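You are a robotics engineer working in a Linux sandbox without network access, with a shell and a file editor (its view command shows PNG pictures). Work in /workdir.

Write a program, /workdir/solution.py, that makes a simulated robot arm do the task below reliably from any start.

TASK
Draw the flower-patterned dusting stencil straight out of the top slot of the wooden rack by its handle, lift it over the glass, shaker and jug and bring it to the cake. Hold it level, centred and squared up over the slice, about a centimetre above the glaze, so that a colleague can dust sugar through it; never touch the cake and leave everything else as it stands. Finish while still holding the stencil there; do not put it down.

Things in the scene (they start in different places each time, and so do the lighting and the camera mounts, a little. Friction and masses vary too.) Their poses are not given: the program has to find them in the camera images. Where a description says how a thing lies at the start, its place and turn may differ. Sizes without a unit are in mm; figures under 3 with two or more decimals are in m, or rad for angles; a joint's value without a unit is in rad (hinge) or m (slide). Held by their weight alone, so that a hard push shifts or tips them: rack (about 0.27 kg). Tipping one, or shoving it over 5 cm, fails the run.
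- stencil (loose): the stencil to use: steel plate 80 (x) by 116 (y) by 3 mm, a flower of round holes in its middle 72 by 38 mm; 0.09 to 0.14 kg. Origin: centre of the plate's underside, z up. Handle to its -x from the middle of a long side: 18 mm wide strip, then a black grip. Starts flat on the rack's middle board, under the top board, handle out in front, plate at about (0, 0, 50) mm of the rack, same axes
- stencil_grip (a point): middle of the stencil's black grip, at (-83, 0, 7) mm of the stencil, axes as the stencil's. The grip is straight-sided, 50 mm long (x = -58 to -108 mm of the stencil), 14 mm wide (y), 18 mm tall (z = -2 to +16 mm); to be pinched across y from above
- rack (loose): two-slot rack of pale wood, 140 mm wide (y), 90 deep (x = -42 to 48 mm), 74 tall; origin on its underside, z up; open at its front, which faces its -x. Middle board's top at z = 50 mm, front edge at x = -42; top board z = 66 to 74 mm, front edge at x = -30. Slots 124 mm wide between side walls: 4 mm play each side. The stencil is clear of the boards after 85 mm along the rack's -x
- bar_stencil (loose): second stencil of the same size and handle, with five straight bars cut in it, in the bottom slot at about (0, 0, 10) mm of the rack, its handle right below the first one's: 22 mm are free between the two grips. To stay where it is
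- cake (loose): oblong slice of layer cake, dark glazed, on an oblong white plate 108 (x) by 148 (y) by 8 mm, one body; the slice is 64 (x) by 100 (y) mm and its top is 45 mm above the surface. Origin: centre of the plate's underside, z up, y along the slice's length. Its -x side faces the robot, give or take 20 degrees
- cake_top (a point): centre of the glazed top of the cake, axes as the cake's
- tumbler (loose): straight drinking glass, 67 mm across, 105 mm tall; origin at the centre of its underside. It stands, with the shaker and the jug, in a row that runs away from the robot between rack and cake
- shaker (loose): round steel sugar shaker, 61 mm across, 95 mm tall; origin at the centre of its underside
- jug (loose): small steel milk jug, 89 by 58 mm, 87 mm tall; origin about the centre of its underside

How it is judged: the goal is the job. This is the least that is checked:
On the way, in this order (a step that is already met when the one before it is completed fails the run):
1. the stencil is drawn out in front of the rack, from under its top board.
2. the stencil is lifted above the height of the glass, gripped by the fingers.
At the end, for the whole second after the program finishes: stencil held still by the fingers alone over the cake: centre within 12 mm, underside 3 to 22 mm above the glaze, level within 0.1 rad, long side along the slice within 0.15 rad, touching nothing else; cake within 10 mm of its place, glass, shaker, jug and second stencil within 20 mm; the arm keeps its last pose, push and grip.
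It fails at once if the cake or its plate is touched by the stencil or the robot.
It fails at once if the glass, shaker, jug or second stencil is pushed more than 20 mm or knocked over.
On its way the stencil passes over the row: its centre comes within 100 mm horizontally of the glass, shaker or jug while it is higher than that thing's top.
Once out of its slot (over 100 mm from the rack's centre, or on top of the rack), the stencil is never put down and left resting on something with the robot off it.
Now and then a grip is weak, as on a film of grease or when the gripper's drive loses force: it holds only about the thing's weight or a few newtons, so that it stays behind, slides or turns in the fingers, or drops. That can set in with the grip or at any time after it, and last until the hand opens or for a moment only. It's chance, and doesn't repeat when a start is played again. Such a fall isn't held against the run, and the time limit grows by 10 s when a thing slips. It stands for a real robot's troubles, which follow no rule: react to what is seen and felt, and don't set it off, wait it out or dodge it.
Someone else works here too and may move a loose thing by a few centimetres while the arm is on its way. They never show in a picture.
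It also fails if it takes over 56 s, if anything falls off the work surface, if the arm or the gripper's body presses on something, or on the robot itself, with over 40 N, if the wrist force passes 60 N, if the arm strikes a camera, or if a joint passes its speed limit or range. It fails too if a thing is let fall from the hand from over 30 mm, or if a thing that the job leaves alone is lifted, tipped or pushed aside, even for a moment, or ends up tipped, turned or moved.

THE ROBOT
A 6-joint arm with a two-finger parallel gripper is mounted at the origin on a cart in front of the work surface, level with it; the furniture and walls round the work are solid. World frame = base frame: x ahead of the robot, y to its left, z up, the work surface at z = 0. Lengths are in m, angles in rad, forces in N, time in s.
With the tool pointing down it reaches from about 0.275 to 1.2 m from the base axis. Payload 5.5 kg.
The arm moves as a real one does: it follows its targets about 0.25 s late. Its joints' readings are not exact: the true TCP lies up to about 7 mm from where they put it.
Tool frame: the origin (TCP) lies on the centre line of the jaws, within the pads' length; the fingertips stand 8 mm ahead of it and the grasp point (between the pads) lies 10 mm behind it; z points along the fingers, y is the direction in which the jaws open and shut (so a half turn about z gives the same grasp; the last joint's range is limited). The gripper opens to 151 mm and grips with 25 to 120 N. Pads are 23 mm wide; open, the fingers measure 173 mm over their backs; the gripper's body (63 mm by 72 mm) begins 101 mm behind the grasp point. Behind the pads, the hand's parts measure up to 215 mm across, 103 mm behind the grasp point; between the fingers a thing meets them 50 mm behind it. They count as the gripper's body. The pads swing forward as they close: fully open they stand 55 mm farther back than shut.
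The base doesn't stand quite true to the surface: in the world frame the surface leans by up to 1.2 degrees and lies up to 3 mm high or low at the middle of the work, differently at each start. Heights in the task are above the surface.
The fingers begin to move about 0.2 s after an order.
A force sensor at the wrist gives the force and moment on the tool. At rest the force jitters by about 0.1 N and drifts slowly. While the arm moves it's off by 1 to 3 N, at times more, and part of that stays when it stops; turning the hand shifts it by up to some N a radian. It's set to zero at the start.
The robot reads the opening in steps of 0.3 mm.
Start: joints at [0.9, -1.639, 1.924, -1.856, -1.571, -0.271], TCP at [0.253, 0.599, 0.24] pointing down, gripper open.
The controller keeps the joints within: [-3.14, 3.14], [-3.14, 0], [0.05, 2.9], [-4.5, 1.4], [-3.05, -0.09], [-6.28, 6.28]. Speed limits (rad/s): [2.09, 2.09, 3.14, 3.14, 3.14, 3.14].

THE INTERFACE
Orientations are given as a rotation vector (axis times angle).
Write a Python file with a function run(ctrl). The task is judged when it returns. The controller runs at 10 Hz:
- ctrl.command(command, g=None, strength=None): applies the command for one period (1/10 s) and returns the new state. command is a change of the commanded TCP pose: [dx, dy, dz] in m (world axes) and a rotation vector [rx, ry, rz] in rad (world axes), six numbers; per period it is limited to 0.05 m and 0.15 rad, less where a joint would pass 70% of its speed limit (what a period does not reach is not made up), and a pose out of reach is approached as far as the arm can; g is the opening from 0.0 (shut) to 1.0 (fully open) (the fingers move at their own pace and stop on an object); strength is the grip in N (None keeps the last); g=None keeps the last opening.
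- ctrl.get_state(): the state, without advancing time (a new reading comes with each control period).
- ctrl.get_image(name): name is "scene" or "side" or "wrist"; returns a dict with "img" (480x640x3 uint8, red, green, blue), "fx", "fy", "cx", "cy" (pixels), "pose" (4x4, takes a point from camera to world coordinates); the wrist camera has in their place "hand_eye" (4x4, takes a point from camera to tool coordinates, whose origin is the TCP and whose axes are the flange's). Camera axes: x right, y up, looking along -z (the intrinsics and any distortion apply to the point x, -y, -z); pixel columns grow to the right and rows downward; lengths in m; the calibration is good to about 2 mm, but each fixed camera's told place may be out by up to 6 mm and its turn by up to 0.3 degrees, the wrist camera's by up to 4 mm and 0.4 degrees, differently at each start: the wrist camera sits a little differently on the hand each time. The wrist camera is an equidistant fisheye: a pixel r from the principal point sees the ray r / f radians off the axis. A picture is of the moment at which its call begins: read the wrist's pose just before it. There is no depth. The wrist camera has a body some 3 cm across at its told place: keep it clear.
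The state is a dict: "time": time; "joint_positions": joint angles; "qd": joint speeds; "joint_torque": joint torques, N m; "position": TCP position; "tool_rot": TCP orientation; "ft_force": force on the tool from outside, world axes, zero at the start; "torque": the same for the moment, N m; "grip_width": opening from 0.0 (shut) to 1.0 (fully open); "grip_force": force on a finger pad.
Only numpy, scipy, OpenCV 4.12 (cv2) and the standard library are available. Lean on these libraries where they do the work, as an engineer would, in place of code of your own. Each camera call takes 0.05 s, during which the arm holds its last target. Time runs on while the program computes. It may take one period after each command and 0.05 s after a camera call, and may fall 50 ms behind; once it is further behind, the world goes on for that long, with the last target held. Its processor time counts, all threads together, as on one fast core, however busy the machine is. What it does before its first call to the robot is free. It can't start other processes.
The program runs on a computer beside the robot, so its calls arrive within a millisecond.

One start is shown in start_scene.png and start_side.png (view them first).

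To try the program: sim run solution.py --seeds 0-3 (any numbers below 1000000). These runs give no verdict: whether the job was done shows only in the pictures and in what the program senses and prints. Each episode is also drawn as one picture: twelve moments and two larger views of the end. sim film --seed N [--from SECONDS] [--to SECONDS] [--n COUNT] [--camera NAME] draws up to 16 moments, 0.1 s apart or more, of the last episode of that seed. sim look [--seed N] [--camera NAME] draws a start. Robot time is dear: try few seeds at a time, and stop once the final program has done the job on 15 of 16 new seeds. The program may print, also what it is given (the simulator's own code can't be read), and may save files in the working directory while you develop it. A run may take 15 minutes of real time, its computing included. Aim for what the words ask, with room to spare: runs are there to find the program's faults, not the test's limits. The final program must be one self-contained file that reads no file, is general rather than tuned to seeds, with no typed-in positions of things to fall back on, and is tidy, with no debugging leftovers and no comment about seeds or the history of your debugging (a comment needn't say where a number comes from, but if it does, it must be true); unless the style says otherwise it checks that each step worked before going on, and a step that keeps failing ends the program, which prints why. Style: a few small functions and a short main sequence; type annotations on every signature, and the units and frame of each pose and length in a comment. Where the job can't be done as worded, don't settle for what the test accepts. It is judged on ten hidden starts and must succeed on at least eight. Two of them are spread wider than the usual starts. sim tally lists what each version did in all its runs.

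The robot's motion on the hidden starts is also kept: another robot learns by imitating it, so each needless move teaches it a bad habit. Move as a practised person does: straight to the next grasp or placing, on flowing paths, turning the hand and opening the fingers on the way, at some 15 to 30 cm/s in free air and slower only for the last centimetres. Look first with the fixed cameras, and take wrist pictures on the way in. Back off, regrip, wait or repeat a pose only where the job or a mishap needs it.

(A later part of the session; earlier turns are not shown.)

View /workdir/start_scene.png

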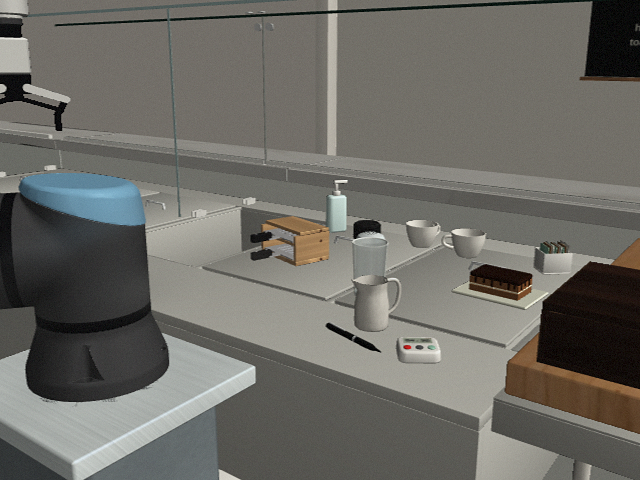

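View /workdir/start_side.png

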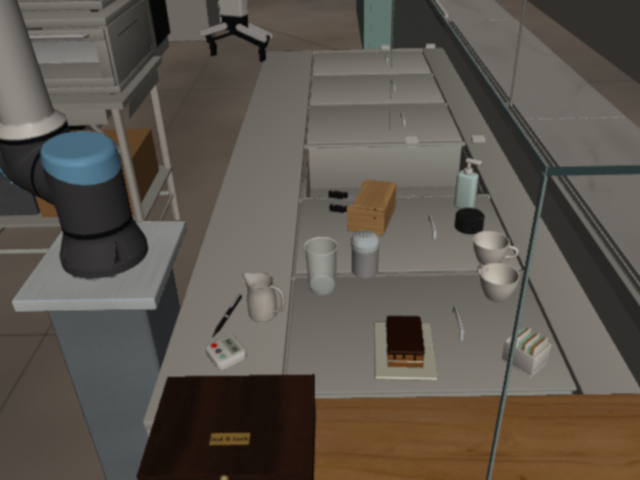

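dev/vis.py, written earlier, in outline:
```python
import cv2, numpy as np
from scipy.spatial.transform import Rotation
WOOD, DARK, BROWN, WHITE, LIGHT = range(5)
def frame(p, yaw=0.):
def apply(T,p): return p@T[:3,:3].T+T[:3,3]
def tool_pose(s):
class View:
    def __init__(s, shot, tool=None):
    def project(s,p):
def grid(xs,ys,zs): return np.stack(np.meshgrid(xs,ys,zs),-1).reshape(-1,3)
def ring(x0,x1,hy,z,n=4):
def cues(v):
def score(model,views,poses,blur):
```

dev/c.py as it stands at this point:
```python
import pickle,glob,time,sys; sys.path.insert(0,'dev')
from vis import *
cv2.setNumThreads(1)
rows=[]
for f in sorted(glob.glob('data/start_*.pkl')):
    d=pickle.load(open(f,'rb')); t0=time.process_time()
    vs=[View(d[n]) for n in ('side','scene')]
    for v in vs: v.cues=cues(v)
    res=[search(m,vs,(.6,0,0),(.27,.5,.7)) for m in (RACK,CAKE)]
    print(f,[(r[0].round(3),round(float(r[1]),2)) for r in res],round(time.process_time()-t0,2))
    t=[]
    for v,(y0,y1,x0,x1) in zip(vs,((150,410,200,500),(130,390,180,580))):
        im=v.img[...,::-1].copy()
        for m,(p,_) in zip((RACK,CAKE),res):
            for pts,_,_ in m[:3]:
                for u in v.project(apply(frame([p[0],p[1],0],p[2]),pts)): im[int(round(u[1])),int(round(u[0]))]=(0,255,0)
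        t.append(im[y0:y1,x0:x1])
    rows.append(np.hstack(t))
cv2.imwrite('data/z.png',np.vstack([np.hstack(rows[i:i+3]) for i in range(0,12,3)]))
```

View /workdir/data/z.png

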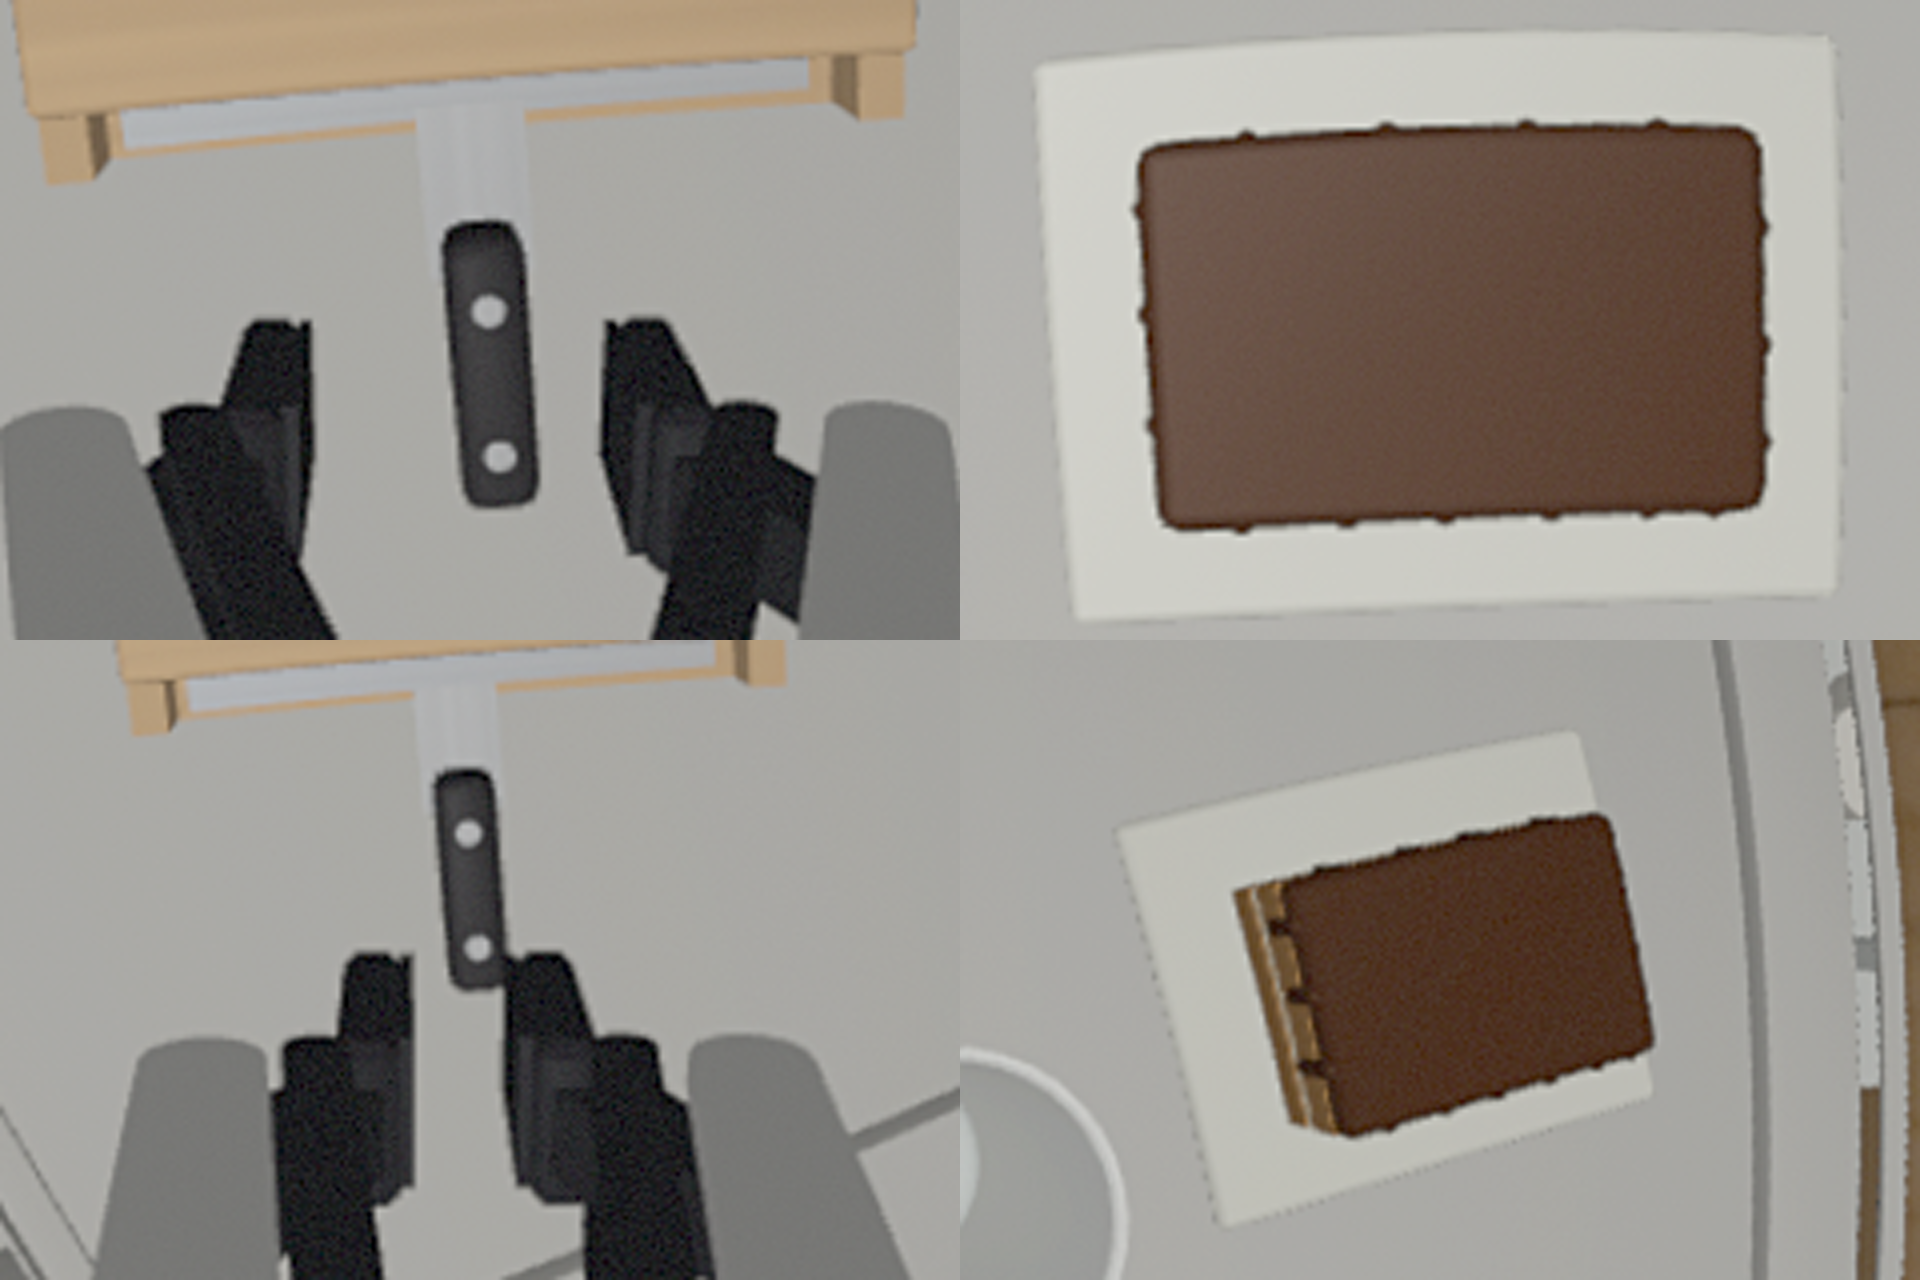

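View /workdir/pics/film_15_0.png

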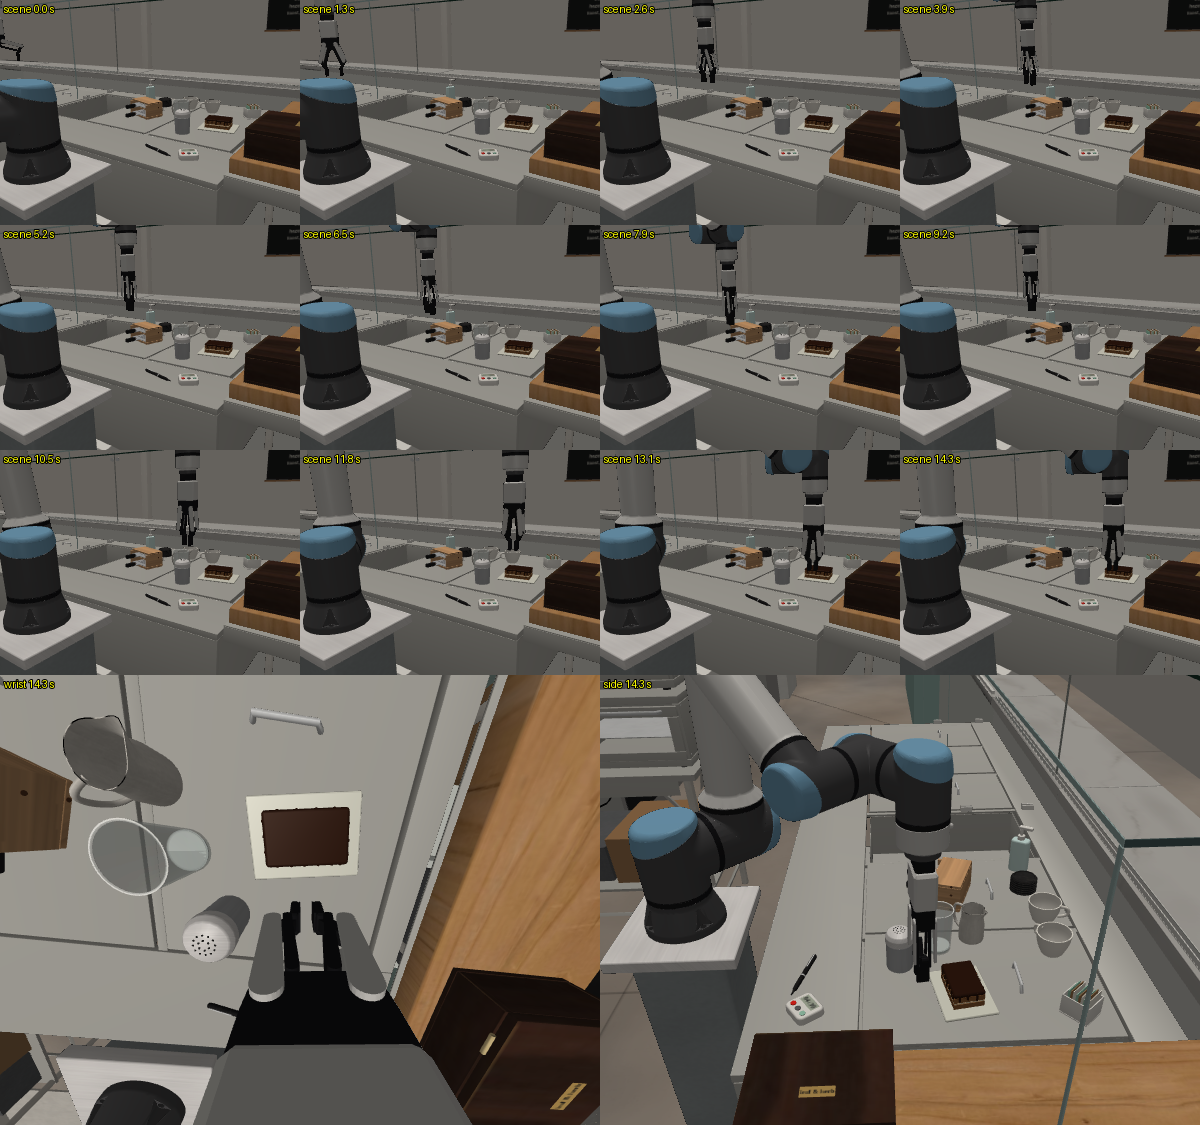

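```bash
cd /workdir; cat >> dev/vis.py <<'E'

def rect_edges(x0,x1,hy,z,margin=.005,step=.004):
    """rows: point, outward normal"""
    xs=np.arange(x0+margin,x1-margin+1e-6,step); ys=np.arange(-hy+margin,hy-margin+1e-6,step)
    return np.array([(x,y,z,n,0,0) for x,n in ((x0,-1),(x1,1)) for y in ys]+[(x,n*hy,z,0,n,0) for n in (-1,1) for x in xs])
def fit(edges,view,pose,sigma,reach=(8,4,3),low=None,dbg=None):
    # edges: point(3), normal(3), colour(3), z of the foot
    img=view.img.astype(np.float32); prior=pose
    eye=apply(np.linalg.inv(pose),view.pose[:3,3])
    P=edges[:,:3].copy(); N=edges[:,3:6]; W=edges[:,6:9]
    P[:,2]=np.where(((eye-P)*N).sum(1)>0,edges[:,9],P[:,2])
    x=np.zeros(6)
    def at(x):
        D=np.eye(4); D[:3,:3]=Rotation.from_rotvec(x[3:]).as_matrix(); D[:3,3]=x[:3]; return prior@D
    for r in reach:
        T=at(x); uv=view.project(apply(T,P))
        t=view.project(apply(T,P+1e-3*np.cross(N,[0,0,1])))-uv
        n=np.c_[t[:,1],-t[:,0]]/np.linalg.norm(t,axis=1)[:,None]
        n*=np.sign((n*(view.project(apply(T,P+1e-3*N))-uv)).sum(1))[:,None]
        s=np.arange(-r-1,r+1.1,.5)
        prof=cv2.remap(img,(uv[:,None]+n[:,None]*s[:,None]).astype(np.float32),None,cv2.INTER_LINEAR,borderMode=cv2.BORDER_REPLICATE)
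        d=prof[:,:-4]-prof[:,4:]; s=s[2:-2]
        g=np.where(W.any(1)[:,None],(d*W[:,None]).sum(2),np.abs(d).mean(2))
        k=(g*np.exp(-.5*(s/r)**2)).argmax(1); peak=g[np.arange(len(g)),k]
        w=np.clip(g-.5*peak[:,None],0,None)*(np.abs(s-s[k][:,None])<=1.5)
        off=(w*s).sum(1)/(w.sum(1)+1e-9); ok=(peak>6)&(uv>3).all(1)&(uv<(636,476)).all(1)
        J=np.stack([((view.project(apply(at(x+e),P))-uv)*n).sum(1)/1e-4 for e in np.eye(6)*1e-4],1)
        dx=np.zeros(6)
        for sc in (r,r/2,1,.7,.7):
            res=off-J@dx; w=ok/(1+(res/sc)**2)**2
            dx=np.linalg.solve(J.T@(J*w[:,None])+np.diag(1/sigma**2),J.T@(w*off)-x/sigma**2)
        x=x+dx
    res=off-J@dx
    if dbg is not None: dbg.append((view.project(apply(at(x),P)),res,ok))
    return at(x),(ok&(np.abs(res)<1)).mean()
def E(e,w,foot): return np.c_[e,np.tile([*w,foot],(len(e),1))]
def back(v,uv,T,z=0):
    d=(np.array(uv)-v.c)/v.f; r=np.linalg.norm(d); ray=np.r_[d[0]*np.sin(r)/r,-d[1]*np.sin(r)/r,-np.cos(r)]
    M=np.linalg.inv(T)@v.pose; ray=M[:3,:3]@ray; o=M[:3,3]; return o+ray*(z-o[2])/ray[2]
E
cat > dev/f.py <<'E'
import pickle,sys,time; sys.path.insert(0,'dev')
from vis import *
np.set_printoptions(precision=2,suppress=True,linewidth=160)
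L=pickle.load(open('data/ex.pkl','rb'))
RE=E(rect_edges(-.03,.048,.07,.074),(.5,0,-.5),0); RE[RE[:,3]==-1,9]=.074
CE=np.r_[E(rect_edges(-.032,.032,.05,.044),(-.33,-.33,-.33),.008),E(rect_edges(-.054,.054,.074,.008,step=.008),(.33,.33,.33),.0)]
sig=np.array([.02,.02,.01,.015,.015,.2])
def show(T): return np.r_[T[:3,3]*1000,np.degrees(Rotation.from_matrix(T[:3,:3]).as_euler('xyz'))]
for name,M,EE,c,idx in (('rack',RACK,RE,(.653,.077,-.42),range(5,18)),('cake',CAKE,CE,(.637,-.3,.12),range(14,23))):
  for i in idx:
    v=View(L[i][2],tool_pose(L[i][1])); t0=time.process_time(); v.cues=cues(v)
    p,sc=search(M,[v],c,(.045,.045,.36)); t1=time.process_time(); dbg=[]
    T,q=fit(EE,v,frame([p[0],p[1],0],p[2]),sig,dbg=dbg); t2=time.process_time()
    uv,res,ok=dbg[0]
    out=''
    if name=='rack':
        m=(v.img.mean(2)<60).astype(np.uint8); n,lab,st,cen=cv2.connectedComponentsWithStats(1-m)
        out=[back(v,cc,T,.066)[:2]*1000 for cc,s in zip(cen,st) if 12<s[4]<120 and np.linalg.norm(back(v,cc,T,.066)[:2]-(-.083,0))<.03]
    else:
        out=[np.median(res[(EE[:,2]==z)&(EE[:,k]==s)&ok]).round(1).item() for z in (.044,.008) for k in (3,4) for s in (-1,1)]
    print(name,i,p*1000,round(float(sc),2),show(T),round(q,2),out,round(t1-t0,3),round(t2-t1,3))
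for i in (8,10,13):
    v=View(L[i][2],np.eye(4)); w=L[i][1]['grip_width']*.151
    print(i,w,v.project(np.array([[.0115,-w/2,.008],[.0115,w/2,.008],[.0115,w/2,-.02]])))
    print(L[i][2]['img'][236:270:2,290:380:1].mean(2).astype(int)[[1,2,3,4,10]])
E
OMP_NUM_THREADS=1 python3 dev/f.py
```

```text
rack 5 [ 649.67   73.67 -360.  ] 0.93 [648.93  76.37   6.49   0.19  -0.53 -19.47] 0.91 [array([-79.32,  16.69]), array([-68.76,  -0.75]), array([-102.92,   16.58]), array([-95.09,  -1.32])] 0.028 0.004
rack 6 [ 648.     75.33 -360.  ] 0.96 [648.47  77.56   7.15   0.23  -0.04 -19.6 ] 0.94 [array([-69.76,  -0.24]), array([-96.07,  -0.62])] 0.019 0.003
rack 7 [ 646.33   78.67 -340.  ] 0.9 [648.24  78.08   7.6    0.09   0.11 -19.55] 0.96 [array([-69.97,   0.3 ]), array([-96.37,   0.03])] 0.018 0.003
rack 8 [ 646.33   78.67 -340.  ] 0.91 [648.31  78.17   7.81   0.11   0.05 -19.53] 0.97 [array([-70.27,   0.37]), array([-96.58,  -0.06])] 0.019 0.003
rack 9 [ 648.     80.33 -320.  ] 0.92 [648.4   78.16   7.87   0.12  -0.03 -19.54] 0.97 [array([-70.19,   0.35]), array([-95.91,   0.06])] 0.018 0.003
rack 10 [ 648.     80.33 -320.  ] 0.89 [648.4   78.13   7.85   0.1   -0.04 -19.54] 0.98 [array([-70.2 ,   0.35]), array([-96.45,  -0.18])] 0.02 0.003
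rack 11 [ 646.33   78.67 -340.  ] 0.91 [648.39  78.11   7.83   0.14  -0.01 -19.52] 0.97 [array([-70.1 ,   0.33]), array([-96.51,   0.02])] 0.018 0.003
rack 12 [ 646.33   80.33 -320.  ] 0.89 [648.6   78.     8.05   0.27  -0.04 -19.54] 0.96 [array([-70.22,   0.25]), array([-96.74,  -0.08])] 0.016 0.003
rack 13 [ 651.33   77.   -340.  ] 0.87 [648.63  78.05   8.16   0.34   0.01 -19.52] 0.96 [array([-70.32,   0.24]), array([-96.6 ,  -0.06])] 0.018 0.004
rack 14 [ 648.     80.33 -320.  ] 0.89 [648.51  78.26   7.82   0.3   -0.09 -19.51] 0.97 [array([-70.13,   0.26]), array([-96.69,  -0.16])] 0.023 0.004
rack 15 [ 646.33   78.67 -360.  ] 0.89 [648.91  78.44   8.     0.88  -0.26 -19.5 ] 0.97 [array([-70.45,   0.87]), array([-96.85,   0.67])] 0.022 0.004
rack 16 [ 646.33   80.33 -340.  ] 0.94 [648.39  79.04   7.4    0.23   0.25 -19.35] 0.98 [array([-70.74,   0.34]), array([-80.23, -19.08]), array([-96.92,   0.03])] 0.02 0.003
rack 17 [ 646.33   83.67 -340.  ] 0.88 [648.55  81.15   4.48   0.27   0.03 -19.36] 0.75 [array([-71.61,   1.47]), array([-98.39,   1.55])] 0.021 0.003
cake 14 [ 637.   -301.67  100.  ] 0.59 [ 638.49 -312.82   -7.47    0.06   -0.44    9.21] 0.5 [0.1, -0.0, nan, 1.7, -0.2, 0.0, nan, -0.1] 0.021 0.003
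cake 15 [ 638.67 -300.    140.  ] 0.8 [ 638.17 -307.17   -5.58    0.22   -0.64    9.27] 0.83 [0.1, -0.2, 0.1, 0.1, -0.2, 0.1, -0.6, -1.7] 0.019 0.004
cake 16 [ 638.67 -300.    160.  ] 0.9 [ 638.34 -304.57   -3.92    0.3    -0.6     9.2 ] 0.94 [0.0, -0.3, 0.1, 0.3, -0.1, 0.2, -0.5, -0.7] 0.022 0.003
cake 17 [ 638.67 -300.    160.  ] 0.93 [ 638.38 -301.44   -1.69    0.81   -0.17    9.16] 0.93 [0.3, 0.3, 0.1, -0.1, -0.2, -0.2, -0.1, 0.1] 0.021 0.004
cake 18 [ 638.67 -300.    160.  ] 0.97 [ 638.37 -300.17   -0.15    0.38   -0.16    9.12] 0.97 [0.2, 0.2, 0.6, 0.2, -0.4, -0.3, -0.3, -0.1] 0.022 0.003
cake 19 [ 638.67 -300.    160.  ] 0.97 [ 638.39 -300.03   -0.06    0.46   -0.16    9.16] 0.96 [0.2, 0.2, 0.7, 0.2, -0.5, -0.4, -0.2, -0.1] 0.018 0.003
cake 20 [ 638.67 -300.    160.  ] 0.97 [ 638.39 -300.06   -0.01    0.47   -0.23    9.18] 0.97 [0.3, 0.2, 0.7, 0.2, -0.5, -0.4, -0.2, -0.1] 0.016 0.003
cake 21 [ 638.67 -300.    160.  ] 0.99 [ 638.61 -300.35    0.79    0.49   -0.19    9.17] 0.91 [0.3, 0.2, 0.8, 0.3, -0.5, -0.4, -0.2, -0.1] 0.017 0.003
cake 22 [ 638.67 -301.67  160.  ] 0.99 [ 638.74 -300.41    1.24    0.53   -0.24    9.13] 0.9 [0.3, 0.2, 0.8, 0.2, -0.6, -0.6, -0.2, -0.2] 0.019 0.003
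8 0.052800935013262607 [[290.56 232.78]
 [373.5  232.72]
 [379.93 248.05]]
[[130 130 130 128 129 129 129 128 130 129 129 129 129 129 129 129 129 129 129 128 129 128 129 129 129 128 129 128 128 129 130 128 129 129 129 129 129 130 129
  130 129 102  26  14  19  24  57 101 126 129 127 121  63  26  16  14  31  92 133 130 129 128 128 129 129 128 129 127 128 129 129 129 128 129 128 128 128 128
  129 129 128 128 128 128 128 129 129 129 129 129]
 [117 118 124 130 130 129 129 129 128 129 128 129 129 129 130 129 129 129 129 129 128 129 128 129 128 128 129 130 129 128 129 129 129 129 128 128 130 129 130
  130 129 111  31   8  17  22  22  26  28  32  30  25  20  20  20  11  23  90 133 131 129 128 128 128 128 127 128 128 129 128 128 128 128 128 129 128 128 128
  128 129 128 129 128 128 128 129 126 109  89  88]
 [  0  52 104 132 130 129 130 129 129 130 130 129 129 130 130 129 129 129 130 129 129 129 129 129 129 129 130 129 129 128 129 130 128 130 128 129 128 129 129
  129 132 130  40  11  18  22  26  29  23  25  23  23  21  20  20  14  16  71 116 129 129 128 129 128 128 129 128 129 128 128 128 128 128 129 128 127 128 128
  128 128 128 128 128 128 130 131 114  60  10   0]
 [  1  35  99 133 132 129 129 128 129 129 129 128 129 130 129 129 129 129 128 129 129 129 129 128 129 129 128 129 130 129 128 129 129 129 129 129 129 128 129
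  129 131 128  79  29  12  21  27  25  26  23  22  20  21  20  14  10  35  93 131 131 128 128 129 128 129 129 128 129 129 128 129 128 129 129 128 128 129 129
  128 128 129 128 128 128 129 132 110  41   1   5]
 [  5  21  93 134 132 129 129 130 130 129 129 128 129 130 129 129 128 129 130 129 129 129 130 129 130 128 129 129 129 129 129 129 129 128 129 130 129 129 129
  129 128 129 129 129 129 128 129 129 129 128 129 129 129 129 129 128 129 129 129 129 128 128 128 128 127 129 128 129 129 128 129 128 128 129 128 128 128 129
  129 128 128 128 130 129 130 118  82  18   5   5]]
10 0.013968501326259947 [[321.13 232.75]
 [343.16 232.73]
 [345.83 248.17]]
[[128 129 128 128 128 128 128 129 128 128 128 128 129 128 129 130 132 116  79  45  34  34  34  32  32  33  35  68 106 106  80  75  76  90 127 130 129 129 128
  130 123  75  19  17  22  25  57 107 135 140 137 120  62  25  15  13  23  55  90 113 110  64  31  22  18  21  18  20  21  25  56 105 127 130 129 128 128 128
  127 127 127 127 127 127 127 126 127 127 127 127]
 [128 128 128 128 128 128 128 129 129 128 128 128 128 129 130 125  78  33   4   3   8   3   0   4   3   3   3   3  16  26  23   1  25  77 128 130 129 128 128
  129 126 100  27  16  20  23  23  26  43  52  37  27  17  21  17  14   5   1   8  14  15   6   1   6   5   5   3   7   0   7   2  12  63 110 127 129 127 128
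  127 128 127 127 128 127 127 128 128 128 127 127]
 [129 129 128 128 128 128 128 129 128 128 127 128 129 131 130 103  41   4   5   5   8   6   6   2   7  10   9  10  10   5   5   3  26  77 129 131 128 128 129
  129 131 129  39  10  19  22  25  24  24  22  23  22  23  22  19  12   7   8   5   6   4   8   5   6  12   5   4   8   6   4   4   1  13  61 114 131 128 127
  127 127 127 128 127 127 128 126 127 127 127 127]
 [128 129 127 128 128 129 128 128 128 128 129 128 129 132 127  58  15   4   8   3   3   7   8   5   9   7   7   6   8  10   5   5  26  77 129 130 128 128 128
  129 130 128  71  28  18  20  26  25  24  23  23  23  20  20  17  14   6   6   2   2   6   8   8   5   6   8   8  10   3   8   6   4   1  18  89 120 129 128
  127 128 128 127 128 127 127 127 127 127 127 128]
 [129 129 129 130 129 130 130 130 130 129 130 132 132 126  50   5   5   9   5   4   9   9   5  10   5   5   9   4   7   5   7   5  10  54 130 132 129 127 128
  128 128 127 128 128 128 128 128 128 128 127 128 128 129 129 133  95  21   0   5   3  10   4   9   6   7   8   4   4   9   6   2   8   8   8   4   5   6  29
   84 132 133 130 129 129 130 130 130 130 128 129]]
13 0.045257944297082235 [[296.47 232.77]
 [367.65 232.72]
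 [373.36 248.08]]
[[119 119 122 131 131 130 131 129 129 129 129 127 128 128 128 128 128 128 128 128 128 128 127 128 128 128 128 128 127 127 128 128 129 128 128 128 129 127 128
  131 123  65  14  14  19  22  25  42 101 143 140 136 134 136 139 112  56  19  17  15   5  17  72 121 129 128 128 127 126 127 128 127 128 128 128 127 127 127
  128 127 129 129 130 130 130 129 126 115 108 108]
 [ 20  23  63 104 113  52  36  48 119 130 129 128 127 128 128 127 128 128 127 129 128 127 128 128 128 128 128 128 127 127 128 127 128 128 127 128 128 127 129
  130 123  73  18  12  20  21  25  25  56  97 128 135 132 129 111  73  23  17  17  16  11  17  71 120 130 128 127 128 127 127 127 127 127 127 127 127 127 127
  128 128 104  46  22  36  96  97  55  20  10   9]
 [  5   2   3   4  14   4   0  22  96 123 129 128 128 128 128 128 127 127 128 128 128 127 128 128 128 127 128 128 128 128 128 127 128 128 128 128 127 128 128
  130 127 100  28  11  21  25  25  25  25  24  26  37  36  31  19  17  16  19  19  18  15  15  68 120 131 128 128 128 128 127 127 127 128 127 126 127 128 128
  129 129 106  41   5   0   6   5   8   7   4   4]
 [  8   7   9  10   7   4   2  22  94 124 131 128 128 128 127 129 127 128 128 128 128 128 128 128 128 128 127 128 128 127 128 127 128 128 127 128 129 129 128
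  128 126 102  26   9  18  20  25  28  27  25  26  27  25  22  23  23  19  20  19  17  11  11  46 118 130 129 128 127 128 127 128 127 128 127 128 127 127 128
  128 129 105  43   3   5   2   1   5   7  10   7]
 [  7   7   8   5   5   5   3  13  67 118 131 129 127 128 128 127 128 127 128 128 128 127 127 128 127 128 128 128 128 128 127 128 127 128 128 127 128 128 127
  128 129 129 105  41  10  14  23  24  26  26  28  23  24  24  25  25  21  21  19  19  15  12  15  68 117 131 129 127 127 128 127 127 127 127 127 128 127 128
  130 127  52   9   5  10   5   5   4   3  11   8]]
numpy/_core/fromnumeric.py:3860: RuntimeWarning: Mean of empty slice.
  return _methods._mean(a, axis=axis, dtype=dtype,
numpy/_core/_methods.py:144: RuntimeWarning: invalid value encountered in scalar divide
  ret = ret.dtype.type(ret / rcount)
```

```bash
cd /workdir; cat > solution.py <<'E'
"""Draw the flower stencil out of its rack and hold it level over the cake.

Lengths are in m, angles in rad, times in s. A pose is a 4x4 matrix that takes
points of a thing's own frame to the world frame, unless a comment says otherwise.
"""
from functools import cached_property
from typing import Any, Optional, Sequence

import cv2
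import numpy as np
from scipy.spatial.transform import Rotation

Array = np.ndarray
Patches = list[tuple[Array, str, float]]  # (points in a thing's frame, colour cue, weight)

PERIOD = 0.1
FULL_OPENING = 0.151
APPROACH_OPENING = 0.040
GRIP_WIDTH = 0.014
GRIP_FORCE = 100.0  # N
FREE_SPEED, DRAW_SPEED, ACCELERATION = 0.38, 0.14, 1.0
TURN_SPEED = 1.0
SLOT_HEIGHT = 0.050
SLOT_LIFT = 0.005
DRAW_LENGTH = 0.098
ROW_HEIGHT = 0.105
CARRY_HEIGHT = 0.155
HOLD_HEIGHT = 0.045 + 0.0115


class Failure(Exception):
    """A step that could not be done; the message says why."""


# ---------------------------------------------------------------- geometry

def frame(position: Sequence[float], rotvec: Sequence[float] = (0, 0, 0)) -> Array:
    pose = np.eye(4)
    pose[:3, :3] = Rotation.from_rotvec(rotvec).as_matrix()
    pose[:3, 3] = position
    return pose


def apply(pose: Array, points: Array) -> Array:
    return points @ pose[:3, :3].T + pose[:3, 3]


def offset(start: Array, end: Array) -> Array:
    """Shift and rotation vector from one pose to another, in their common axes."""
    turn = Rotation.from_matrix(end[:3, :3] @ start[:3, :3].T).as_rotvec()
    return np.r_[end[:3, 3] - start[:3, 3], turn]


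def heading(pose: Array) -> float:
    return float(np.arctan2(pose[1, 0], pose[0, 0]))


def ramp(value: Any, zero: float, one: float) -> Any:
    return np.clip((value - zero) / (one - zero), 0, 1)


def grid(xs: Sequence[float], ys: Sequence[float], zs: Sequence[float]) -> Array:
    return np.stack(np.meshgrid(xs, ys, zs), -1).reshape(-1, 3)


def ring(x0: float, x1: float, half_y: float, z: float) -> Array:
    points = grid(np.linspace(x0, x1, 4), np.linspace(-half_y, half_y, 5), [z])
    return points[np.isin(points[:, 0], (x0, x1)) | (np.abs(points[:, 1]) == half_y)]


def box_edges(x0: float, x1: float, half_y: float, top: float, foot: float,
              colour: Sequence[float], step: float = 0.004) -> Array:
    xs = np.arange(x0 + 0.005, x1 - 0.0049, step)
    ys = np.arange(0.005 - half_y, half_y - 0.0049, step)
    rows = [(x, y, top, n, 0, 0) for x, n in ((x0, -1), (x1, 1)) for y in ys]
    rows += [(x, n * half_y, top, 0, n, 0) for n in (-1, 1) for x in xs]
    return np.array([(*row, *colour, foot) for row in rows])


def disc_edges(x: float, z: float, radius: float, colour: Sequence[float]) -> Array:
    turns = np.arange(12) * np.pi / 6
    return np.array([(x + radius * c, radius * s, z, c, s, 0, *colour, z)
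                     for c, s in zip(np.cos(turns), np.sin(turns))])


# ---------------------------------------------------------------- models

WARMER, DARKER, BRIGHTER, ANY = (0.5, 0, -0.5), (-0.33,) * 3, (0.33,) * 3, (0, 0, 0)
RACK_PATCHES: Patches = [
    (ring(-0.026, 0.044, 0.066, 0.074), "wood", 1.0),
    (grid([-0.038, 0, 0.044], [-0.066, 0.066], [0.004, 0.035]), "wood", 0.7),
    (grid(np.linspace(-0.104, -0.062, 4), [-0.003, 0.003], [0.017, 0.057]), "dark", 0.7),
    (grid([-0.13, -0.1, -0.08], [-0.04, 0.04], [0.03]), "pale", 0.5)]
CAKE_PATCHES: Patches = [
    (ring(-0.029, 0.029, 0.047, 0.045), "dark", 1.0),
    (np.r_[ring(-0.029, 0.029, 0.047, 0.045), ring(-0.029, 0.029, 0.047, 0.012)], "brown", 1.0),
    (ring(-0.048, 0.048, 0.068, 0.007), "white", 0.7)]
RACK_EDGES = box_edges(-0.030, 0.048, 0.070, 0.074, 0.0, WARMER)
RACK_EDGES[RACK_EDGES[:, 3] == -1, 9] = 0.074
CAKE_EDGES = np.r_[box_edges(-0.032, 0.032, 0.050, 0.044, 0.008, DARKER),
                   box_edges(-0.054, 0.054, 0.074, 0.008, 0.008, BRIGHTER, 0.008)]
STENCIL_EDGES = np.r_[box_edges(-0.040, 0.040, 0.058, 0.003, 0.0, ANY),
                      disc_edges(-0.070, 0.016, 0.0028, BRIGHTER),
                      disc_edges(-0.096, 0.016, 0.0028, BRIGHTER)]
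RACK_TOP = ring(-0.032, 0.050, 0.072, 0.074)
STENCIL_PLATE = ring(-0.043, 0.043, 0.061, 0.003)
PINCH = frame((-0.078, 0, -0.001), (np.pi, 0, 0))
ON_SURFACE = np.array([0.02, 0.02, 0.01, 0.01, 0.01, 0.2])
IN_SLOT = np.array([0.003, 0.003, 0.0002, 0.0005, 0.0005, 0.02])
IN_HAND = np.array([0.003, 0.001, 0.003, 0.005, 0.05, 0.01])


# ---------------------------------------------------------------- vision

class View:
    def __init__(self, shot: dict, pose: Array) -> None:
        self.image = shot["img"]
        self.focal = float(shot["fx"])
        self.centre = np.array([shot["cx"], shot["cy"]], np.float32)
        self.fisheye = "hand_eye" in shot
        self.pose = pose
        self.from_world = np.linalg.inv(pose)

    def project(self, points: Array) -> Array:
        x, y, z = np.moveaxis(apply(self.from_world.astype(points.dtype), points), -1, 0)
        radius = np.hypot(x, y) + 1e-9
        scale = self.focal * (np.arctan2(radius, -z) / radius if self.fisheye else -1 / z)
        return np.stack([x * scale, -y * scale], -1) + self.centre

    def inside(self, pixels: Array) -> Array:
        return ((pixels > 3) & (pixels < (636, 476))).all(-1)

    @cached_property
    def cues(self) -> dict[str, Array]:
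        image = cv2.resize(self.image, None, fx=0.5, fy=0.5, interpolation=cv2.INTER_AREA).astype(np.float32)
        pixels = self.project(grid(np.linspace(0.35, 0.8, 16), np.linspace(-0.4, 0.6, 24), [0.0]))
        columns, rows = (pixels[self.inside(pixels)] / 2).astype(int).T
        red, green, blue = cv2.split(image / np.median(image[rows, columns], 0))
        grey, warm = (red + green + blue) / 3, (red - blue) / (red + blue + 0.05)
        cues = {"wood": ramp(warm, 0.12, 0.24) * ramp(red, 0.35, 0.55),
                "dark": ramp(grey, 0.55, 0.35),
                "brown": ramp(warm, 0.04, 0.16) * ramp(grey, 0.75, 0.55),
                "white": ramp(grey, 0.95, 1.2) * ramp(warm, 0.2, 0.1),
                "pale": ramp(grey, 0.5, 0.8) * ramp(warm, 0.2, 0.1)}
        return {name: cv2.GaussianBlur(cue, (3, 3), 0) for name, cue in cues.items()}


def match(patches: Patches, views: list[View], places: Array) -> Array:
    x0, y0, yaw = places.T[..., None].astype(np.float32)
    cos, sin, total = np.cos(yaw), np.sin(yaw), 0.0
    for points, cue, weight in patches:
        x, y, z = points.T.astype(np.float32)
        world = np.stack([x0 + cos * x - sin * y, y0 + sin * x + cos * y, 0 * x0 + z], -1)
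        seen = [cv2.remap(view.cues[cue], view.project(world) / 2 - 0.25, None, cv2.INTER_LINEAR).mean(1)
                for view in views]
        total = total + weight * np.log(np.array(seen) + 0.1).mean(0)
    return np.exp(total / sum(patch[2] for patch in patches)) - 0.1


def search(patches: Patches, views: list[View], place: Sequence[float],
           span: Sequence[float]) -> tuple[Array, float]:
    step = np.array([0.015, 0.015, 0.18])
    for _ in range(3):
        places = grid(*[c + d * np.arange(-round(s / d), round(s / d) + 1) for c, s, d in zip(place, span, step)])
        scores = match(patches, views, places)
        place, span, step = places[scores.argmax()], step, step / 3
    return frame((place[0], place[1], 0), (0, 0, place[2])), float(scores.max())


def edge_offsets(view: View, pixels: Array, normals: Array, colours: Array, reach: int) -> tuple[Array, Array]:
    steps = np.arange(-reach - 1, reach + 1.1, 0.5)
    lines = (pixels[:, None] + normals[:, None] * steps[:, None]).astype(np.float32)
    profile = cv2.remap(view.image, lines, None, cv2.INTER_LINEAR, borderMode=cv2.BORDER_REPLICATE).astype(float)
    jump, steps = profile[:, :-4] - profile[:, 4:], steps[2:-2]
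    contrast = np.where(colours.any(1)[:, None], (jump * colours[:, None]).sum(2), np.abs(jump).mean(2))
    best = (contrast * np.exp(-0.5 * (steps / reach) ** 2)).argmax(1)[:, None]
    peak = np.take_along_axis(contrast, best, 1)
    weights = np.clip(contrast - peak / 2, 0, None) * (np.abs(steps - steps[best]) <= 1.5)
    return weights @ steps / (weights.sum(1) + 1e-9), peak[:, 0] > 5


def fit(edges: Array, view: View, guess: Array, spread: Array,
        cover: Optional[Array] = None) -> tuple[Array, float]:
    points, outward = edges[:, :3].copy(), edges[:, 3:6]
    eye = apply(np.linalg.inv(guess), view.pose[:3, 3])
    points[:, 2] = np.where(((eye - points) * outward).sum(1) > 0, edges[:, 9], points[:, 2])
    mask = np.zeros(view.image.shape[:2], np.uint8)
    if cover is not None:
        cv2.fillConvexPoly(mask, cv2.convexHull(view.project(cover).round().astype(np.int32)), 1)

    def image_of(change: Array, local: Array) -> Array:
        return view.project(apply(guess @ frame(change[:3], change[3:]), local))

    change = np.zeros(6)
    for reach in (8, 4, 3):
        pixels = image_of(change, points)
        along = image_of(change, points + 1e-3 * np.cross(outward, (0, 0, 1))) - pixels
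        normals = along[:, ::-1] * (1, -1) / np.linalg.norm(along, axis=1)[:, None]
        normals *= np.sign(((image_of(change, points + 1e-3 * outward) - pixels) * normals).sum(1))[:, None]
        columns, rows = np.clip(pixels, 0, (639, 479)).astype(int).T
        visible = view.inside(pixels) & (mask[rows, columns] == 0)
        offsets, found = edge_offsets(view, pixels, normals, edges[:, 6:9], reach)
        slopes = np.stack([((image_of(change + nudge, points) - pixels) * normals).sum(1) / 1e-4
                           for nudge in np.eye(6) * 1e-4], 1)
        update = np.zeros(6)
        for scale in (reach, reach / 2, 1, 0.7, 0.7):
            weights = (visible & found) / (1 + ((offsets - slopes @ update) / scale) ** 2) ** 2
            update = np.linalg.solve(slopes.T * weights @ slopes + np.diag(spread ** -2),
                                     slopes.T @ (weights * offsets) - change / spread ** 2)
        change += update
    agree = visible & found & (np.abs(offsets - slopes @ update) < 1)
    return guess @ frame(change[:3], change[3:]), float(agree.mean())


# ---------------------------------------------------------------- robot

class Arm:
    def __init__(self, ctrl: Any) -> None:
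        self.ctrl = ctrl
        self.state = ctrl.get_state()
        self.target = self.tool
        self.velocity = np.zeros(6)
        self.opening = APPROACH_OPENING
        self.camera_shift = np.zeros(3)

    @property
    def tool(self) -> Array:
        return frame(self.state["position"], self.state["tool_rot"])

    @property
    def width(self) -> float:
        return self.state["grip_width"] * FULL_OPENING

    def look(self, name: str = "wrist") -> View:
        self.state = self.ctrl.get_state()
        shot = self.ctrl.get_image(name)
        pose = self.tool @ frame(self.camera_shift) @ shot["hand_eye"] if name == "wrist" else shot["pose"]
        return View(shot, np.asarray(pose))

    def step(self, goal: Array, speed: float, climb: Optional[float] = None) -> None:
        error = offset(self.target, goal)
        wanted = np.zeros(6)
        for axes, limit, brake in ((slice(0, 2), speed, 0.7), (slice(2, 3), climb or speed, 0.7),
                                   (slice(3, 6), TURN_SPEED, 2.5)):
            distance = np.linalg.norm(error[axes]) + 1e-9
            change = error[axes] / distance * min(limit, np.sqrt(brake * distance), distance / 0.13) - self.velocity[axes]
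            wanted[axes] = change * min(1, 1.5 * brake * PERIOD / (np.linalg.norm(change) + 1e-9))
        self.velocity += wanted
        move = self.velocity * PERIOD
        position = self.target[:3, 3] + move[:3]
        self.target = frame((0, 0, 0), move[3:]) @ self.target
        self.target[:3, 3] = position
        self.state = self.ctrl.command(move, g=self.opening / FULL_OPENING, strength=GRIP_FORCE)

    def swoop(self, goal: Array, cruise: float, land: float) -> None:
        error = offset(self.target, goal)
        distance = np.linalg.norm(error[:2])
        aim = goal.copy()
        aim[2, 3] = min(max(cruise + 0.1 * (distance - 0.1), cruise), goal[2, 3] + 3.5 * max(distance - 0.004, 0))
        self.step(aim, FREE_SPEED, land + 2.5 * abs(error[2]) if abs(error[2]) < 0.08 else 0.27)

    def reached(self, goal: Array, tolerance: float) -> bool:
        error = offset(self.tool, goal)
        return bool(np.linalg.norm(error[:3]) < tolerance and np.linalg.norm(error[3:]) < 8 * tolerance)


def centre_camera(arm: Arm, view: View) -> None:
    half = arm.width / 2
    edges = np.array([(0.0115, side * half, z) for side in (-1, 1) for z in np.arange(-0.020, -0.007, 0.002)])
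    pixels = view.project(apply(arm.tool, edges))
    inward = np.repeat([(1.0, 0), (-1.0, 0)], len(edges) // 2, axis=0)
    offsets, found = edge_offsets(view, pixels, inward, np.tile(DARKER, (len(edges), 1)), 12)
    if found.all():
        left, right = np.median(offsets.reshape(2, -1), axis=1)
        scale = arm.width / np.ptp(pixels[:, 0].reshape(2, -1).mean(1))
        print("cam", round(left, 2), round(right, 2), arm.camera_shift[1])
        arm.camera_shift[1] -= (left - right) / 2 * scale


def show(T):
    return np.r_[T[:3, 3] * 1000, np.degrees(Rotation.from_matrix(T[:3, :3]).as_euler('xyz'))].round(1)


def place_of(pose: Array) -> tuple[float, float, float]:
    return pose[0, 3], pose[1, 3], heading(pose)


def track(patches: Patches, edges: Array, view: View, known: Array, cover: Optional[Array] = None) -> tuple[Array, float]:
    level = frame(known[:3, 3], (0, 0, heading(known)))
    pose, support = fit(edges, view, level, ON_SURFACE, cover)
    if support < 0.75 and view.inside(view.project(known[:3, 3])):
        found, _ = search(patches, [view], place_of(known), (0.06, 0.06, 0.36))
        pose, support = max((pose, support), fit(edges, view, found, ON_SURFACE, cover), key=lambda r: r[1])
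    return pose, support


def run(ctrl: Any) -> None:
    np.set_printoptions(suppress=True, linewidth=200, precision=2)
    cv2.setNumThreads(1)
    arm = Arm(ctrl)
    views = [arm.look("side"), arm.look("scene")]
    rack, a = search(RACK_PATCHES, views, (0.6, -0.03, 0), (0.24, 0.48, 0.55))
    cake, b = search(CAKE_PATCHES, views, (0.6, -0.03, 0), (0.24, 0.48, 0.55))
    print(show(rack), a, show(cake), b)
    slot = frame((0, 0, 0.05))
    for i in range(80):
        goal = rack @ slot @ PINCH
        if arm.reached(goal, 0.001):
            break
        arm.swoop(goal, 0.165, 0.04)
        view = arm.look()
        if abs(arm.width - APPROACH_OPENING) < 0.001 and i < 12:
            centre_camera(arm, view)
        if np.linalg.norm(offset(arm.tool, goal)[:2]) < 0.25:
            pose, q = track(RACK_PATCHES, RACK_EDGES, view, rack)
            if q > 0.75:
                rack = pose
                pose, r = fit(STENCIL_EDGES, view, rack @ frame((0, 0, 0.05)), IN_SLOT, apply(rack, RACK_TOP))
                if r > 0.2:
                    slot = np.linalg.inv(rack) @ pose
                print(round(arm.state["time"], 2), arm.state["position"] * 1000, show(rack), round(q, 2), show(slot), round(r, 2))
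    held = np.linalg.inv(arm.tool) @ rack @ slot
    arm.opening = 0
    for i in range(20):
        arm.step(goal, 0.05)
        print(round(arm.state["time"], 2), round(arm.width, 4), arm.state["grip_force"], arm.state["ft_force"])
        if arm.state["grip_force"] > 0.5 * GRIP_FORCE:
            break

    def watch():
        nonlocal held
        view = arm.look()
        inrack = apply(rack, RACK_TOP) if arm.tool[2, 3] < 0.07 and np.linalg.norm(offset(arm.tool, rack)[:2]) < 0.2 else None
        pose, r = fit(STENCIL_EDGES, view, arm.tool @ held, IN_HAND, inrack)
        print(round(arm.state["time"], 2), arm.state["position"] * 1000, round(arm.width * 1000, 1), round(arm.state["grip_force"]), arm.state["ft_force"], show(np.linalg.inv(held) @ np.linalg.inv(arm.tool) @ pose), round(r, 2))
        return view
    out = rack @ frame((-DRAW_LENGTH, 0, 0.05 + SLOT_LIFT)) @ PINCH
    while np.linalg.norm(offset(arm.target, out)[:3]) > 0.008:
        arm.step(out, DRAW_SPEED)
        watch()
    out[2, 3] = rack[2, 3] + CARRY_HEIGHT
    while arm.target[2, 3] < rack[2, 3] + 0.115:
        arm.step(out, DRAW_SPEED, 0.3)
        watch()
    for i in range(80):
        goal = cake @ frame((0, 0, HOLD_HEIGHT)) @ np.linalg.inv(held)
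        if arm.reached(goal, 0.001):
            break
        arm.swoop(goal, CARRY_HEIGHT, 0.04)
        view = watch()
        pose, q = track(CAKE_PATCHES, CAKE_EDGES, view, cake, apply(arm.tool @ held, STENCIL_PLATE))
        print("   cake", show(pose), round(q, 2))
        if q > 0.7:
            cake = pose
E
cat > dev/rec.py <<'E'
import sys,pickle,time,os,importlib.util
spec=importlib.util.spec_from_file_location('sol','/workdir/solution.py'); sol=importlib.util.module_from_spec(spec); spec.loader.exec_module(sol)
class Rec:
    def __init__(s,c): s.c=c; s.log=[]
    def get_state(s): return s.c.get_state()
    def command(s,*a,**k):
        st=s.c.command(*a,**k); s.log.append(('cmd',st,(a,k))); return st
    def get_image(s,n):
        st=s.c.get_state(); im=s.c.get_image(n); s.log.append((n,st,im)); return im
def run(ctrl):
    r=Rec(ctrl); name='/workdir/data/run_%d_%d.pkl'%(time.time()%1e5,os.getpid()); print(name)
    try: sol.run(r)
    finally:
        for n in ('side','scene','wrist'): r.get_image(n)
        pickle.dump(r.log,open(name,'wb'))
E
cat > dev/c.py <<'E'
import pickle,glob,time,sys; sys.path.insert(0,'.')
from solution import *
cv2.setNumThreads(1)
for f in sorted(glob.glob('data/start_*.pkl')):
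    d=pickle.load(open(f,'rb')); t0=time.process_time()
    vs=[View(d[n],d[n]['pose']) for n in ('side','scene')]
    res=[search(m,vs,(.6,-.03,0),(.24,.48,.55)) for m in (RACK_PATCHES,CAKE_PATCHES)]
    t=round(time.process_time()-t0,2); o=[]
    P=grid(np.arange(.3,.9,.01),np.arange(-.55,.5,.01),np.arange(-.6,.61,.3))
    for m,r in zip((RACK_PATCHES,CAKE_PATCHES),res):
        Q=P[np.linalg.norm(P[:,:2]-r[0][:2,3],axis=1)>.1][:32000]; o.append(round(float(match(m,vs,Q).max()),2))
    print(f,[(np.round(place_of(r[0]),3),round(r[1],2)) for r in res],o,t)
E
OMP_NUM_THREADS=1 python3 dev/c.py
```

```text
data/start_0_931.pkl [(array([ 0.637, -0.232,  0.32 ]), 0.75), (array([ 0.642,  0.172, -0.18 ]), 0.58)] [0.32, 0.53] 0.18
data/start_10_1371.pkl [(array([ 0.645, -0.303, -0.2  ]), 0.74), (array([ 0.455, -0.517,  0.02 ]), 0.57)] [0.4, 0.5] 0.16
data/start_11_1374.pkl [(array([ 0.545, -0.285, -0.16 ]), 0.78), (array([ 0.673,  0.168, -0.08 ]), 0.61)] [0.4, 0.53] 0.13
data/start_12_1377.pkl [(array([ 0.587, -0.253,  0.3  ]), 0.71), (array([0.595, 0.208, 0.26 ]), 0.61)] [0.3, 0.51] 0.15
data/start_13_1385.pkl [(array([ 0.582,  0.117, -0.32 ]), 0.59), (array([ 0.458, -0.493,  0.02 ]), 0.55)] [0.33, 0.51] 0.15
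data/start_1_930.pkl [(array([ 0.652,  0.085, -0.26 ]), 0.64), (array([ 0.635, -0.302,  0.12 ]), 0.67)] [0.35, 0.52] 0.16
data/start_2_1312.pkl [(array([ 0.637, -0.242, -0.18 ]), 0.73), (array([0.597, 0.253, 0.54 ]), 0.67)] [0.35, 0.51] 0.16
data/start_3_1307.pkl [(array([ 0.517, -0.387, -0.26 ]), 0.64), (array([ 0.637,  0.078, -0.2  ]), 0.56)] [0.44, 0.55] 0.15
data/start_4_1308.pkl [(array([0.645, 0.14 , 0.02 ]), 0.66), (array([ 0.612, -0.35 , -0.22 ]), 0.68)] [0.38, 0.55] 0.16
data/start_5_1304.pkl [(array([ 0.65,  0.07, -0.28]), 0.62), (array([ 0.622, -0.337, -0.16 ]), 0.65)] [0.33, 0.55] 0.15
data/start_6_1339.pkl [(array([0.593, 0.238, 0.26 ]), 0.6), (array([ 0.528, -0.305, -0.28 ]), 0.62)] [0.36, 0.51] 0.13
data/start_7_1342.pkl [(array([ 0.6  , -0.352,  0.2  ]), 0.75), (array([ 0.455, -0.512, -0.04 ]), 0.55)] [0.45, 0.54] 0.14
data/start_8_1345.pkl [(array([ 0.57,  0.21, -0.34]), 0.6), (array([ 0.62 , -0.348,  0.18 ]), 0.65)] [0.37, 0.49] 0.15
data/start_9_1348.pkl [(array([ 0.555,  0.038, -0.1  ]), 0.57), (array([ 0.583, -0.308, -0.28 ]), 0.55)] [0.31, 0.57] 0.15
```

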